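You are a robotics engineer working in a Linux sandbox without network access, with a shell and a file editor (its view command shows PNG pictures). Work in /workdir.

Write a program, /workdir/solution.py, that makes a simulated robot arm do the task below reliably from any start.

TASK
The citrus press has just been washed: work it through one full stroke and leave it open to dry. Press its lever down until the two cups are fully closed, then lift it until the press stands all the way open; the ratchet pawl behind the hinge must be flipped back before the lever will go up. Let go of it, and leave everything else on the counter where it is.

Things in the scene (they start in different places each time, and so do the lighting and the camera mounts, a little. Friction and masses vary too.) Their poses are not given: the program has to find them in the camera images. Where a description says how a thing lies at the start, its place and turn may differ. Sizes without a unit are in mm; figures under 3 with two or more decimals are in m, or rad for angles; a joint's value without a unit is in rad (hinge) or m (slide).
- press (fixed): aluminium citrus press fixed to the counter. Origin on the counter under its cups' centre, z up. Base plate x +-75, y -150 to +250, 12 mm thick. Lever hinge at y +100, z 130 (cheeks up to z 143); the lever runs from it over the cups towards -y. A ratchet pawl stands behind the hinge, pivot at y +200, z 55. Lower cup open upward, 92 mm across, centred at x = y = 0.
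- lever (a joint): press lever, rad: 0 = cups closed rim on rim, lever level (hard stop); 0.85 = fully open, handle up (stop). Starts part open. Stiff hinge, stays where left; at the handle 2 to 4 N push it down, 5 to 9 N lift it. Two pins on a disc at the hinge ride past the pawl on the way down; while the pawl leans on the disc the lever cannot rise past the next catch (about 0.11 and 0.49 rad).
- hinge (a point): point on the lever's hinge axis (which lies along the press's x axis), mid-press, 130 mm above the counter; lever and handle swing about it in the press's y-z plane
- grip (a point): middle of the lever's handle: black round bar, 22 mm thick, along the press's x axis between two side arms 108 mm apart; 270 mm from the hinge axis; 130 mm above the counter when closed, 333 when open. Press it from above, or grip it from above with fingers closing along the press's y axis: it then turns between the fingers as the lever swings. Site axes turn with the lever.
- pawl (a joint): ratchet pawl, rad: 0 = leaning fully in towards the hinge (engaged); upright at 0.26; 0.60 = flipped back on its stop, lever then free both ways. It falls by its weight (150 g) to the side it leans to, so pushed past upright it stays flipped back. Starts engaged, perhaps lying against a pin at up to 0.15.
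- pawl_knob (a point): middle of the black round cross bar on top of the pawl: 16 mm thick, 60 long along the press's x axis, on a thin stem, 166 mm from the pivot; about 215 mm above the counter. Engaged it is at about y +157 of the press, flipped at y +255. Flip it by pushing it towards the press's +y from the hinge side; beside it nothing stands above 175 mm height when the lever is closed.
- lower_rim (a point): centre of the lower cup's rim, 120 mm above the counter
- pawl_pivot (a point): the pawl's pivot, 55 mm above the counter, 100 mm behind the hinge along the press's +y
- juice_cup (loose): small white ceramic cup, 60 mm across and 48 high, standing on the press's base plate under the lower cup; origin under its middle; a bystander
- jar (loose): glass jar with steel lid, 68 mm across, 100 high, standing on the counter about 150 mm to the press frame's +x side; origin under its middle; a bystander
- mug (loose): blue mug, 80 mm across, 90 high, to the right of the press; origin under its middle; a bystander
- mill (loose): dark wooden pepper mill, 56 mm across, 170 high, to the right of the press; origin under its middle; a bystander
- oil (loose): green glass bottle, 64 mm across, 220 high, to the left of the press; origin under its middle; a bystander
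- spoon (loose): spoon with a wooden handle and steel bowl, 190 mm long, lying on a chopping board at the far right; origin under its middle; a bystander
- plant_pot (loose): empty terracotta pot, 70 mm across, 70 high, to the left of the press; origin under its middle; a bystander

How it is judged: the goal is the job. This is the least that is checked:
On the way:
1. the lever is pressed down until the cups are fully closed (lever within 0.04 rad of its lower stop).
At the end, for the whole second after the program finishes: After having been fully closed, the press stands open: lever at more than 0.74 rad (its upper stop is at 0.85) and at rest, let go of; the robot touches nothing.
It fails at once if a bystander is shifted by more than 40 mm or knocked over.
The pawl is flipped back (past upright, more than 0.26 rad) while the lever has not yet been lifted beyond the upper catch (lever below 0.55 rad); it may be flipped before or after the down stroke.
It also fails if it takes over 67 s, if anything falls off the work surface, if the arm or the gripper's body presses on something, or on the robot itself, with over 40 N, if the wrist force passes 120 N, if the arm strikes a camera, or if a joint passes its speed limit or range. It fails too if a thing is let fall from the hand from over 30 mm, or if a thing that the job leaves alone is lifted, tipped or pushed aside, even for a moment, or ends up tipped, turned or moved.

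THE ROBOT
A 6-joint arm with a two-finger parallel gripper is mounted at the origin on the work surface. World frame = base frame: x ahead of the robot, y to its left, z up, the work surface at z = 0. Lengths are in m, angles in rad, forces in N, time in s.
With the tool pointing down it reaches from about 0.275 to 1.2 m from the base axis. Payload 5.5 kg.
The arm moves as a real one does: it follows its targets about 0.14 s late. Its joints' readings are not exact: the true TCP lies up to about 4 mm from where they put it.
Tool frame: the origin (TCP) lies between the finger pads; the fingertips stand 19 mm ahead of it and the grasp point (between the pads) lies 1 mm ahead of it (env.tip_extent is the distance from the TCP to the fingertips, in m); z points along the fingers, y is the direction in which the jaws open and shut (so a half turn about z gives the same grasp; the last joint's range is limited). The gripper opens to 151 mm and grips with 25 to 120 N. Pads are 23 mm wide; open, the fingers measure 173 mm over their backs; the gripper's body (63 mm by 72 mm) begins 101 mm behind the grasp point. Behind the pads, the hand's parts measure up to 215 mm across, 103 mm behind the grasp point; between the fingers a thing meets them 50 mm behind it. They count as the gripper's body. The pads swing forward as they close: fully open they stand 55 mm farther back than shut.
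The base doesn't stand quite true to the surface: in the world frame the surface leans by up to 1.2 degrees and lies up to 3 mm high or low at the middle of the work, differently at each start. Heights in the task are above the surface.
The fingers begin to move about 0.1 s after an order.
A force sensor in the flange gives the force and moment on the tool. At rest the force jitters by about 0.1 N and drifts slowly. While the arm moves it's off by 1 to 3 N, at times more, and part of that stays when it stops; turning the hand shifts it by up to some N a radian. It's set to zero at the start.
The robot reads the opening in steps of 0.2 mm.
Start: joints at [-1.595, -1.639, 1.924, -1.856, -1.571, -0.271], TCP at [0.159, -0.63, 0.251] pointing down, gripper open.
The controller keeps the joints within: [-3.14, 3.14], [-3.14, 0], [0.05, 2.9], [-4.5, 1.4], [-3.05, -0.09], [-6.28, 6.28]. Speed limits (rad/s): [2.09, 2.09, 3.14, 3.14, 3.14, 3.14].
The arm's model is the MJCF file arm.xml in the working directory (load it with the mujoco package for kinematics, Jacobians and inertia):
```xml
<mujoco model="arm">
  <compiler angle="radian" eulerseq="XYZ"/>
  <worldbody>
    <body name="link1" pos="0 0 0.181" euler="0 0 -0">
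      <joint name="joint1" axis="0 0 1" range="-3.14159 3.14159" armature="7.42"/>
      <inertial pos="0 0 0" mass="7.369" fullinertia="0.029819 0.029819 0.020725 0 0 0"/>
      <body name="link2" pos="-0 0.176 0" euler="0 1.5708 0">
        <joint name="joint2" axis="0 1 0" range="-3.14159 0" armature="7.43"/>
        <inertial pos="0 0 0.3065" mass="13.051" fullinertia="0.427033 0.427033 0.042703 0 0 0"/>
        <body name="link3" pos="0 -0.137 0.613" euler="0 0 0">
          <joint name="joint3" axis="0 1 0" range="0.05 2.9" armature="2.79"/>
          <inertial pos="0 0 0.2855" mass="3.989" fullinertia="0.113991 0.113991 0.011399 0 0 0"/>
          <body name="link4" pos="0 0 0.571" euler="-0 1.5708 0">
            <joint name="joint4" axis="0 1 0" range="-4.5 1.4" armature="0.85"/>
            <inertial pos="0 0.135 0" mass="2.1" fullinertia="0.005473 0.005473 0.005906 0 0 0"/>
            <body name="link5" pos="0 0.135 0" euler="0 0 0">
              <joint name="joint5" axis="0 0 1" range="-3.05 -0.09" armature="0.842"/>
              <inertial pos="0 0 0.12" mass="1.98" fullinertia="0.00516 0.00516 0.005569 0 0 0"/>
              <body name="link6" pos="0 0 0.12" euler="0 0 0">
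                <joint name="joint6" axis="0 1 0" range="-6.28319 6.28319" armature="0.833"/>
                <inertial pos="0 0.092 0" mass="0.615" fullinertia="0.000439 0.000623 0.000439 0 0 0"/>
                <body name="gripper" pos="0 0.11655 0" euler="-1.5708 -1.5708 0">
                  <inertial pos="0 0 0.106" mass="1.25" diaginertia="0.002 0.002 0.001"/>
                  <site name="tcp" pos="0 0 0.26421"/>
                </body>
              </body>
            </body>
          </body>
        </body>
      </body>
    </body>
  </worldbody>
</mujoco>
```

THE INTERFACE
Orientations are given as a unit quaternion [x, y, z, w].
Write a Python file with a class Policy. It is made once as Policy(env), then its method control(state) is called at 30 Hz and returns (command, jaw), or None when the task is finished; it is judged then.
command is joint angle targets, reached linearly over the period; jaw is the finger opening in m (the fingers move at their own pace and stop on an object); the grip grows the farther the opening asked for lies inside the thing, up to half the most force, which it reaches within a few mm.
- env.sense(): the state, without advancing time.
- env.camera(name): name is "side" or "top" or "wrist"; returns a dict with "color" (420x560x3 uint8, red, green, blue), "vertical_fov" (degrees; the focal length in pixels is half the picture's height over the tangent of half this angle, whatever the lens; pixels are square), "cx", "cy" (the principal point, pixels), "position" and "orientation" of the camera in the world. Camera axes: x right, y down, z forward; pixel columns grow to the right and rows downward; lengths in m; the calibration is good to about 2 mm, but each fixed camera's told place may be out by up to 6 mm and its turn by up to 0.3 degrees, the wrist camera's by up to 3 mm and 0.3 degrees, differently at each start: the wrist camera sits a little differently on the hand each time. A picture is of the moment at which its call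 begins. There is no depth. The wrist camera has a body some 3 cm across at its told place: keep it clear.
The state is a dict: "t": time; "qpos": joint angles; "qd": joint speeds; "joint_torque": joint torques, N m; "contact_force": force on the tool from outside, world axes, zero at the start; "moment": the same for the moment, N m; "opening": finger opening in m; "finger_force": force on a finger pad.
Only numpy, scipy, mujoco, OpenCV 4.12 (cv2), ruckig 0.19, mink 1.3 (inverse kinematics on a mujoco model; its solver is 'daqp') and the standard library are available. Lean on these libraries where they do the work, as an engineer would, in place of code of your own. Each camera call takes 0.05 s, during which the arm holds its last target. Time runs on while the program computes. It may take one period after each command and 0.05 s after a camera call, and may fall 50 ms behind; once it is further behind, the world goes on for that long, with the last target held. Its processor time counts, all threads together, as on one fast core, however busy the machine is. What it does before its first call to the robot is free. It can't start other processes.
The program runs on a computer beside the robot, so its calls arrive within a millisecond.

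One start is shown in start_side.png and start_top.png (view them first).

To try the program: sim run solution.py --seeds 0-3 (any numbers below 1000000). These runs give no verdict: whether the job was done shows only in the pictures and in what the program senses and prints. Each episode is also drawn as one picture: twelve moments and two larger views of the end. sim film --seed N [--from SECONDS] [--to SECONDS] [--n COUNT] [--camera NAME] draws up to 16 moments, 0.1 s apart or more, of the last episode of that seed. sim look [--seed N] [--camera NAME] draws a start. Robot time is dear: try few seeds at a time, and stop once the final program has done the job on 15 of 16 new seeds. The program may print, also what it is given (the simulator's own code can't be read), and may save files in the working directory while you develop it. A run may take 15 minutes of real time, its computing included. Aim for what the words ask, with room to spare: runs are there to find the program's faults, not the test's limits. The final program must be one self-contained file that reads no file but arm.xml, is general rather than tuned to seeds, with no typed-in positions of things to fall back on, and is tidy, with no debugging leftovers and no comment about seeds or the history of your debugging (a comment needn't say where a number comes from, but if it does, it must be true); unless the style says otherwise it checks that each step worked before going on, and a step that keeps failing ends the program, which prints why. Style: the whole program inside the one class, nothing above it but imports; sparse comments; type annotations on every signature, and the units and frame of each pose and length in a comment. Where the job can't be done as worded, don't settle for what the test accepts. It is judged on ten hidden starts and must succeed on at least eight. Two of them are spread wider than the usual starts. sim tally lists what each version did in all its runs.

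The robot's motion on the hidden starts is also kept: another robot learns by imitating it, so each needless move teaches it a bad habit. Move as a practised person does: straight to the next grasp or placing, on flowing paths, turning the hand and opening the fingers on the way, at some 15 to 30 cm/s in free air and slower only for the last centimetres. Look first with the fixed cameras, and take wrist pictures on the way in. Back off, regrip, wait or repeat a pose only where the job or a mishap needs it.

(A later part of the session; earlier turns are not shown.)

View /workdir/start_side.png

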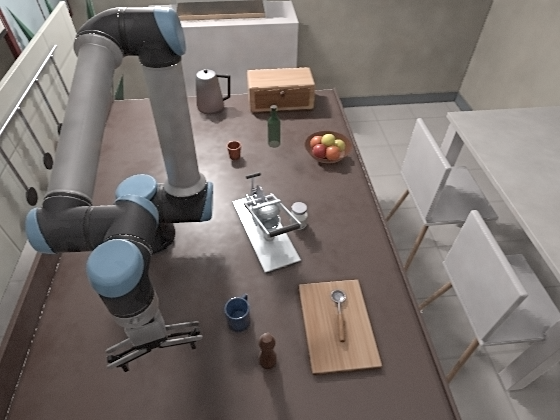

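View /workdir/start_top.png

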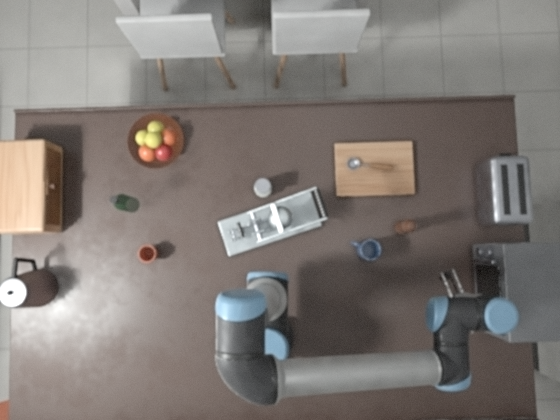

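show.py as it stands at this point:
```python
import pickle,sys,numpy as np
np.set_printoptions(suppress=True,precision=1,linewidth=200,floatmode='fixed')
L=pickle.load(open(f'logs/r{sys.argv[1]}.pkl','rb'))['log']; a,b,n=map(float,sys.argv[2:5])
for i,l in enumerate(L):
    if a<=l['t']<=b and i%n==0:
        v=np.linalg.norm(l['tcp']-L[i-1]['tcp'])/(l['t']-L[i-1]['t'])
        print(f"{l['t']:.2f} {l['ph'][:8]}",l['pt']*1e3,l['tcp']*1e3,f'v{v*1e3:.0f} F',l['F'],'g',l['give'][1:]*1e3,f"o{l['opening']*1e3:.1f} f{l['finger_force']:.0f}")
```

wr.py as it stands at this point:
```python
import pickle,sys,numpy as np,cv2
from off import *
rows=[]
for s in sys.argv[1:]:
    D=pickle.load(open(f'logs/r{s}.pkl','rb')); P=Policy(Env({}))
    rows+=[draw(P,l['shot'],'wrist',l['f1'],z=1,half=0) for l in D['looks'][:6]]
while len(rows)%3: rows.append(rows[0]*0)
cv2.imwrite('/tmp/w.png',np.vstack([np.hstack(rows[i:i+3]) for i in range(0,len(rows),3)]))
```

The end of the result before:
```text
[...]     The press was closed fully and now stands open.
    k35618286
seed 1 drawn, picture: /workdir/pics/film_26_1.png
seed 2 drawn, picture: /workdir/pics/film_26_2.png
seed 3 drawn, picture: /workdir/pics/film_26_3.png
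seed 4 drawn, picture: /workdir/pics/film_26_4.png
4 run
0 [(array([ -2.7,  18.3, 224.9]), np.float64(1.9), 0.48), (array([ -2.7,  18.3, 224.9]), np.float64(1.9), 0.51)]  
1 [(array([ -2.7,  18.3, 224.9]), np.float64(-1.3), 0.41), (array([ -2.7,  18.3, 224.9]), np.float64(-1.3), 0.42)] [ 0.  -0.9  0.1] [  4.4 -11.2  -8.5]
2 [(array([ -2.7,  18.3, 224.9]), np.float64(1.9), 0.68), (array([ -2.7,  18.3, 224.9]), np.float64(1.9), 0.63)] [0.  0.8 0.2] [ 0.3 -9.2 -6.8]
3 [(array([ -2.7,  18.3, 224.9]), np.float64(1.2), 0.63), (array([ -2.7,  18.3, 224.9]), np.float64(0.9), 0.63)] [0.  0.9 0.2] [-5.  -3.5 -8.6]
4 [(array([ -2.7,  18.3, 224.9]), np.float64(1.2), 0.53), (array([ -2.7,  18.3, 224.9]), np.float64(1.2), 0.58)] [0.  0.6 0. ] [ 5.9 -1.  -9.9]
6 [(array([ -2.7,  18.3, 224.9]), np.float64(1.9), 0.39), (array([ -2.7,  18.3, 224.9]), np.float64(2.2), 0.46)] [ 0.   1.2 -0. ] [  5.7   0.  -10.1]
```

```bash
cd /workdir; python show.py 3 9.3 12.8 2;  python show.py 2 9.7 10.7 1; python show.py 2 4.4 5 1; python wr.py 2 3
```

View /tmp/w.png

```text
9.30 grip_han [   0.0 -170.1  129.4] [   0.1 -170.8  147.6] v135 F [-0.3  0.6  1.9] g [0.0 0.0] o54.9 f0
9.37 grip_han [   0.0 -170.0  126.7] [   0.0 -170.4  139.2] v121 F [-0.4  0.8  0.5] g [0.0 0.0] o51.3 f0
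9.43 grip_han [   0.0 -170.0  126.0] [  -0.1 -170.1  132.7] v89 F [-0.4  1.0  0.5] g [0.0 0.0] o40.6 f0
9.50 grip_han [   0.0 -170.0  126.0] [  -0.2 -169.9  128.7] v52 F [0.1 0.0 1.1] g [0.0 0.0] o30.9 f0
9.57 grip_han [   0.0 -170.0  126.0] [  -0.1 -169.8  126.9] v21 F [0.2 0.2 1.5] g [0.0 0.0] o30.0 f0
9.63 grip_han [   0.0 -170.0  126.0] [  -0.1 -169.9  126.2] v7 F [-0.0  0.7  1.4] g [0.0 0.0] o27.5 f0
9.70 grip_han [   0.0 -170.0  126.0] [  -0.0 -169.9  126.1] v2 F [-1.4  5.7  6.6] g [0.0 0.0] o25.0 f2
9.77 grip_han [   0.0 -169.8  126.2] [   0.0 -169.1  126.0] v12 F [-4.3 19.9 22.6] g [0.2 0.2] o22.5 f10
9.83 lift_lev [   0.0 -169.5  126.3] [   0.1 -168.8  126.2] v6 F [-7.2 23.9 27.5] g [0.5 0.2] o20.4 f35
9.90 lift_lev [   0.0 -169.3  127.3] [   0.1 -168.7  126.3] v2 F [-5.6 20.0 22.9] g [0.7 0.2] o20.2 f40
9.97 lift_lev [   0.0 -169.1  130.6] [   0.0 -168.6  126.4] v3 F [-3.4 14.9 15.0] g [0.9 0.2] o20.2 f39
10.03 lift_lev [   0.0 -168.8  137.0] [  -0.1 -168.4  126.9] v12 F [ 3.8  4.1 -6.7] g [0.9 0.2] o20.2 f38
10.10 lift_lev [   0.0 -168.3  146.1] [  -0.1 -168.3  129.4] v47 F [ 4.7  0.9 -7.5] g [0.9 0.2] o20.2 f38
10.17 lift_lev [   0.0 -167.4  156.5] [  -0.2 -168.3  134.6] v88 F [ 3.7 -1.2 -9.2] g [0.9 0.2] o20.2 f38
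10.23 lift_lev [   0.0 -166.0  167.1] [  -0.3 -168.0  142.3] v124 F [ 1.8 -3.1 -9.8] g [0.9 0.2] o20.2 f37
10.30 lift_lev [   0.0 -164.3  177.6] [  -0.3 -167.4  151.7] v146 F [-0.5 -2.6 -8.7] g [0.9 0.2] o20.2 f37
10.37 lift_lev [   0.0 -162.2  188.1] [  -0.4 -166.3  161.8] v155 F [-2.7 -1.7 -9.9] g [0.9 0.2] o20.0 f37
10.43 lift_lev [   0.0 -159.7  198.5] [  -0.5 -164.9  172.2] v158 F [-4.4 -3.1 -9.4] g [0.9 0.2] o20.0 f37
10.50 lift_lev [   0.0 -156.9  208.7] [  -0.6 -163.0  182.7] v159 F [-5.9 -3.8 -7.4] g [0.9 0.2] o20.0 f36
10.57 lift_lev [   0.0 -153.6  218.9] [  -0.7 -160.8  193.1] v159 F [-6.9 -4.4 -8.2] g [0.9 0.2] o20.0 f36
10.63 lift_lev [   0.0 -150.0  228.9] [  -0.8 -158.2  203.4] v160 F [-9.1 -5.3 -8.7] g [0.9 0.2] o20.0 f36
10.70 lift_lev [   0.0 -146.0  238.8] [  -0.9 -155.2  213.6] v160 F [-10.2  -6.5  -7.2] g [0.9 0.2] o20.0 f36
10.77 lift_lev [   0.0 -141.7  248.6] [  -1.1 -151.8  223.7] v159 F [-12.5  -7.1  -6.7] g [0.9 0.2] o20.0 f35
10.83 lift_lev [   0.0 -137.0  258.2] [  -1.2 -148.1  233.6] v160 F [-14.5  -7.0  -5.8] g [0.9 0.2] o20.0 f35
10.90 lift_lev [   0.0 -132.0  267.6] [  -1.3 -144.0  243.4] v160 F [-16.3  -8.7  -5.6] g [0.9 0.2] o20.0 f35
10.97 lift_lev [   0.0 -126.7  276.8] [  -1.4 -139.6  253.1] v159 F [-17.4  -8.5  -5.9] g [0.9 0.3] o20.0 f34
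11.03 lift_lev [   0.0 -121.0  285.8] [  -1.5 -134.8  262.6] v160 F [-20.0  -9.6  -4.2] g [0.8 0.3] o20.0 f34
11.10 lift_lev [   0.0 -115.0  294.6] [  -1.6 -129.7  271.9] v160 F [-20.9  -9.5  -4.8] g [0.8 0.3] o20.0 f34
11.17 lift_lev [   0.0 -108.7  303.2] [  -1.7 -124.2  281.0] v159 F [-23.3 -10.1  -3.4] g [0.8 0.3] o20.0 f34
11.23 lift_lev [   0.0 -102.0  311.6] [  -1.9 -118.4  289.9] v160 F [-25.8 -11.2  -1.5] g [0.7 0.4] o20.0 f34
11.30 lift_lev [  0.0 -95.6 319.1] [  -2.0 -112.3  298.6] v160 F [-27.5 -12.1  -2.1] g [0.7 0.4] o20.0 f33
11.37 lift_lev [  0.0 -90.3 325.0] [  -2.1 -105.9  307.0] v157 F [-28.9 -11.5   0.1] g [0.6 0.4] o20.0 f33
11.43 lift_lev [  0.0 -87.0 328.5] [ -2.2 -99.6 314.7] v146 F [-30.9 -10.8  -1.1] g [0.6 0.5] o20.0 f33
11.50 lift_lev [  0.0 -85.3 330.2] [ -2.3 -94.1 321.0] v118 F [-32.2  -9.0  -1.0] g [0.5 0.5] o20.0 f33
11.57 lift_lev [  0.0 -84.4 331.3] [ -2.4 -90.1 325.4] v80 F [-33.3  -9.2   0.3] g [0.5 0.5] o20.0 f32
11.63 lift_lev [  0.0 -83.5 332.2] [ -2.4 -87.5 328.1] v48 F [-33.2  -9.8   0.3] g [0.5 0.6] o20.0 f32
11.70 lift_lev [  0.0 -82.5 333.2] [ -2.4 -86.0 329.8] v30 F [-33.0 -10.4  -0.3] g [0.4 0.6] o20.0 f32
11.77 lift_lev [  0.0 -81.6 334.2] [ -2.5 -84.8 330.9] v23 F [-33.2 -11.3  -0.2] g [0.4 0.7] o20.0 f32
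11.83 lift_lev [  0.0 -80.7 335.1] [ -2.4 -83.8 331.9] v21 F [-32.4 -10.2  -0.9] g [0.4 0.7] o20.0 f32
11.90 lift_lev [  0.0 -79.8 336.1] [ -2.5 -82.8 332.9] v20 F [-32.2 -10.2  -0.9] g [0.3 0.7] o20.0 f32
11.97 lift_lev [  0.0 -78.8 337.0] [ -2.5 -81.9 333.8] v20 F [-32.2  -9.9  -1.1] g [0.3 0.8] o20.0 f32
12.03 lift_lev [  0.0 -77.9 338.0] [ -2.5 -80.9 334.8] v20 F [-32.4  -9.8  -1.2] g [0.3 0.8] o20.0 f32
12.10 lift_lev [  0.0 -76.9 338.9] [ -2.5 -80.0 335.7] v20 F [-32.8  -9.8  -0.8] g [0.3 0.8] o20.0 f32
12.17 lift_lev [  0.0 -76.0 339.8] [ -2.5 -79.0 336.6] v20 F [-32.5  -9.9  -0.8] g [0.2 0.8] o20.0 f32
12.23 lift_lev [  0.0 -75.0 340.8] [ -2.5 -78.0 337.6] v20 F [-33.0 -10.2  -1.0] g [0.2 0.9] o20.0 f32
12.30 lift_lev [  0.0 -74.0 341.7] [ -2.5 -77.1 338.5] v20 F [-33.1  -9.7  -0.7] g [0.2 0.9] o20.0 f32
12.37 let_go [ -2.6 -76.6 338.9] [ -2.6 -76.4 339.1] v11 F [-28.4 -23.3 -17.0] g [0.0 0.0] o20.0 f31
12.43 let_go [ -2.6 -76.6 338.9] [ -3.0 -76.6 339.0] v11 F [-18.3 -17.9  -9.9] g [0.0 0.0] o20.0 f32
12.50 let_go [ -2.6 -76.6 338.9] [ -2.4 -76.3 338.9] v19 F [0.4 0.5 1.5] g [0.0 0.0] o28.8 f0
12.57 rise [ -2.6 -76.6 338.9] [ -2.4 -76.5 339.0] v4 F [-0.1  0.6  1.3] g [0.0 0.0] o39.5 f0
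12.63 rise [ -2.6 -76.6 339.7] [ -2.5 -76.6 338.9] v2 F [-0.0  0.8  1.0] g [0.0 0.0] o50.2 f0
12.70 rise [ -2.6 -76.6 342.7] [ -2.5 -76.6 339.0] v2 F [-0.2  0.7  0.6] g [0.0 0.0] o54.9 f0
12.77 rise [ -2.6 -76.6 348.8] [ -2.6 -76.6 339.7] v15 F [0.1 0.6 0.5] g [0.0 0.0] o54.9 f0
9.70 grip_han [   0.0 -170.0  131.2] [  -0.0 -170.2  143.7] v121 F [ 0.1 -0.5  0.6] g [0.0 0.0] o51.3 f0
9.73 grip_han [   0.0 -169.9  130.7] [  -0.0 -170.1  140.3] v104 F [-0.2 -0.7 -0.0] g [0.0 0.0] o46.1 f0
9.77 grip_han [   0.0 -169.9  130.6] [  -0.1 -170.0  137.3] v88 F [-0.1 -0.2 -0.1] g [0.0 0.0] o40.6 f0
9.80 grip_han [   0.0 -169.9  130.5] [  -0.2 -169.9  134.9] v71 F [-0.3 -0.4  0.0] g [0.0 0.0] o35.4 f0
9.83 grip_han [   0.0 -169.9  130.5] [  -0.2 -169.8  133.2] v51 F [-0.2 -0.1  0.1] g [0.0 0.0] o30.9 f0
9.87 grip_han [   0.0 -169.9  130.5] [  -0.2 -169.8  132.1] v34 F [-0.4  0.1  0.4] g [0.0 0.0] o30.2 f0
9.90 grip_han [   0.0 -169.9  130.5] [  -0.2 -169.8  131.4] v21 F [-0.4 -0.1  0.6] g [0.0 0.0] o30.0 f0
9.93 grip_han [   0.0 -169.9  130.5] [  -0.2 -169.8  131.0] v12 F [-0.4 -0.4  0.5] g [0.0 0.0] o28.8 f0
9.97 grip_han [   0.0 -169.9  130.5] [  -0.1 -169.9  130.8] v7 F [-0.5 -0.3  1.0] g [0.0 0.0] o27.5 f0
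10.00 grip_han [   0.0 -169.9  130.5] [  -0.1 -169.9  130.7] v4 F [-0.4 -0.1  1.1] g [0.0 0.0] o26.1 f0
10.03 grip_han [   0.0 -169.9  130.6] [  -0.0 -169.8  130.6] v4 F [-2.2  6.4  7.5] g [0.0 0.0] o25.0 f3
10.07 grip_han [   0.0 -169.9  130.7] [   0.0 -169.4  130.6] v11 F [-4.5 12.6 14.4] g [0.1 0.1] o23.6 f6
10.10 grip_han [   0.0 -169.8  130.8] [   0.0 -169.0  130.6] v11 F [-6.1 18.8 19.4] g [0.2 0.2] o22.5 f9
10.13 lift_lev [   0.0 -169.6  130.8] [   0.0 -168.6  130.6] v11 F [-7.6 21.6 24.5] g [0.3 0.2] o21.3 f15
10.17 lift_lev [   0.0 -169.5  130.8] [   0.1 -168.6  130.8] v5 F [-8.8 21.6 24.3] g [0.4 0.2] o20.4 f32
10.20 lift_lev [   0.0 -169.4  131.1] [   0.1 -168.6  130.9] v3 F [-7.8 19.9 22.4] g [0.5 0.2] o20.2 f36
10.23 lift_lev [   0.0 -169.3  131.8] [   0.1 -168.5  130.9] v1 F [-7.1 18.2 20.1] g [0.6 0.2] o20.2 f36
10.27 lift_lev [   0.0 -169.2  133.1] [   0.0 -168.5  130.9] v2 F [-6.1 16.8 18.2] g [0.7 0.2] o20.2 f36
10.30 lift_lev [   0.0 -169.0  135.1] [   0.0 -168.5  131.0] v3 F [-4.5 14.6 14.1] g [0.8 0.2] o20.0 f36
10.33 lift_lev [   0.0 -168.9  137.9] [  -0.0 -168.4  131.2] v6 F [-1.5 11.3  5.2] g [0.9 0.2] o20.0 f35
10.37 lift_lev [   0.0 -168.7  141.5] [  -0.1 -168.3  131.5] v11 F [ 4.0  5.6 -6.6] g [0.9 0.2] o20.0 f35
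10.40 lift_lev [   0.0 -168.4  145.8] [  -0.2 -168.2  132.4] v25 F [ 4.7  3.8 -7.0] g [0.9 0.2] o20.0 f35
10.43 lift_lev [   0.0 -168.0  150.6] [  -0.2 -168.2  133.9] v47 F [ 5.3  2.1 -7.3] g [0.9 0.2] o20.0 f35
10.47 lift_lev [   0.0 -167.5  155.8] [  -0.2 -168.2  136.2] v68 F [ 5.0  0.7 -8.6] g [0.9 0.2] o20.0 f35
10.50 lift_lev [   0.0 -166.9  161.1] [  -0.2 -168.1  139.1] v89 F [ 5.0 -0.8 -9.2] g [0.9 0.2] o20.0 f34
10.53 lift_lev [   0.0 -166.2  166.3] [  -0.2 -168.1  142.7] v108 F [  5.1  -1.2 -10.4] g [0.9 0.2] o20.0 f34
10.57 lift_lev [   0.0 -165.4  171.6] [  -0.2 -167.9  146.9] v125 F [ 4.6 -2.5 -9.9] g [0.9 0.2] o20.0 f34
10.60 lift_lev [   0.0 -164.5  176.9] [  -0.1 -167.6  151.5] v138 F [ 3.9 -3.4 -9.7] g [0.9 0.2] o20.0 f34
10.63 lift_lev [   0.0 -163.5  182.1] [  -0.1 -167.2  156.4] v147 F [ 3.1 -4.3 -9.8] g [0.9 0.2] o20.0 f34
10.67 lift_lev [   0.0 -162.4  187.3] [  -0.1 -166.7  161.5] v153 F [ 3.1 -4.9 -9.5] g [0.9 0.2] o20.0 f34
10.70 lift_lev [   0.0 -161.2  192.5] [  -0.1 -166.1  166.6] v156 F [ 2.8 -5.2 -8.7] g [0.9 0.2] o20.0 f34
4.40 close_pr [   0.0 -172.6  163.5] [   0.2 -172.3  167.0] v21 F [1.0 1.1 3.8] g [0.0 0.0] o5.0 f1
4.43 close_pr [   0.0 -172.6  162.9] [   0.2 -172.4  166.3] v21 F [1.0 1.1 4.1] g [0.0 0.0] o5.0 f1
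4.47 close_pr [   0.0 -172.7  162.2] [   0.2 -172.4  165.6] v20 F [0.9 1.6 4.0] g [0.0 0.0] o5.0 f1
4.50 close_pr [   0.0 -172.7  161.5] [   0.2 -172.4  164.9] v20 F [0.9 1.9 4.3] g [0.0 0.0] o5.0 f1
4.53 close_pr [   0.0 -172.7  160.9] [   0.2 -172.5  164.3] v20 F [0.6 1.6 4.3] g [0.0 0.0] o5.0 f1
4.57 close_pr [   0.0 -172.7  160.2] [   0.2 -172.5  163.6] v20 F [0.8 1.2 4.2] g [0.0 0.0] o5.0 f1
4.60 close_pr [   0.0 -172.8  159.5] [   0.2 -172.5  162.9] v20 F [1.0 1.3 4.2] g [0.0 0.0] o5.0 f1
4.63 flip_paw [   0.3 -172.8  160.2] [   0.3 -172.8  160.2] v81 F [-4.1  6.0 21.4] g [0.0 0.0] o5.0 f10
4.67 flip_paw [   0.3 -172.8  160.3] [   0.4 -173.0  160.0] v9 F [-9.7 10.3 32.9] g [0.0 0.0] o5.0 f16
4.70 flip_paw [   0.3 -172.8  160.5] [   0.5 -173.0  159.9] v4 F [-12.7  12.1  37.7] g [0.0 0.0] o5.0 f18
4.73 flip_paw [   0.3 -172.8  161.1] [   0.5 -173.0  160.2] v7 F [-9.4  9.1 25.6] g [0.0 0.0] o5.0 f12
4.77 flip_paw [   0.3 -172.8  162.2] [   0.4 -172.8  160.4] v7 F [-6.6  6.5 16.5] g [0.0 0.0] o5.0 f7
4.80 flip_paw [   0.3 -172.7  164.1] [   0.4 -172.8  160.5] v5 F [-4.0  4.2 10.4] g [0.0 0.0] o5.0 f4
4.83 flip_paw [   0.3 -172.4  166.7] [   0.3 -172.7  160.7] v7 F [0.3 0.5 2.7] g [0.0 0.0] o5.0 f1
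4.87 flip_paw [   0.3 -171.8  170.1] [   0.3 -172.7  161.1] v13 F [ 0.2 -0.9  0.8] g [0.0 0.0] o5.0 f0
4.90 flip_paw [   0.3 -170.8  174.2] [   0.2 -172.7  162.0] v26 F [-0.1 -1.0  0.3] g [0.0 0.0] o5.0 f0
4.93 flip_paw [   0.3 -169.1  178.8] [   0.1 -172.5  163.4] v43 F [-0.2 -1.2  0.1] g [0.0 0.0] o5.0 f0
4.97 flip_paw [   0.3 -166.5  184.0] [   0.1 -172.2  165.5] v62 F [-0.3 -1.5 -0.1] g [0.0 0.0] o5.0 f0
5.00 flip_paw [   0.3 -162.8  189.3] [   0.1 -171.7  168.2] v84 F [-0.4 -1.4 -1.2] g [0.0 0.0] o5.0 f0
```

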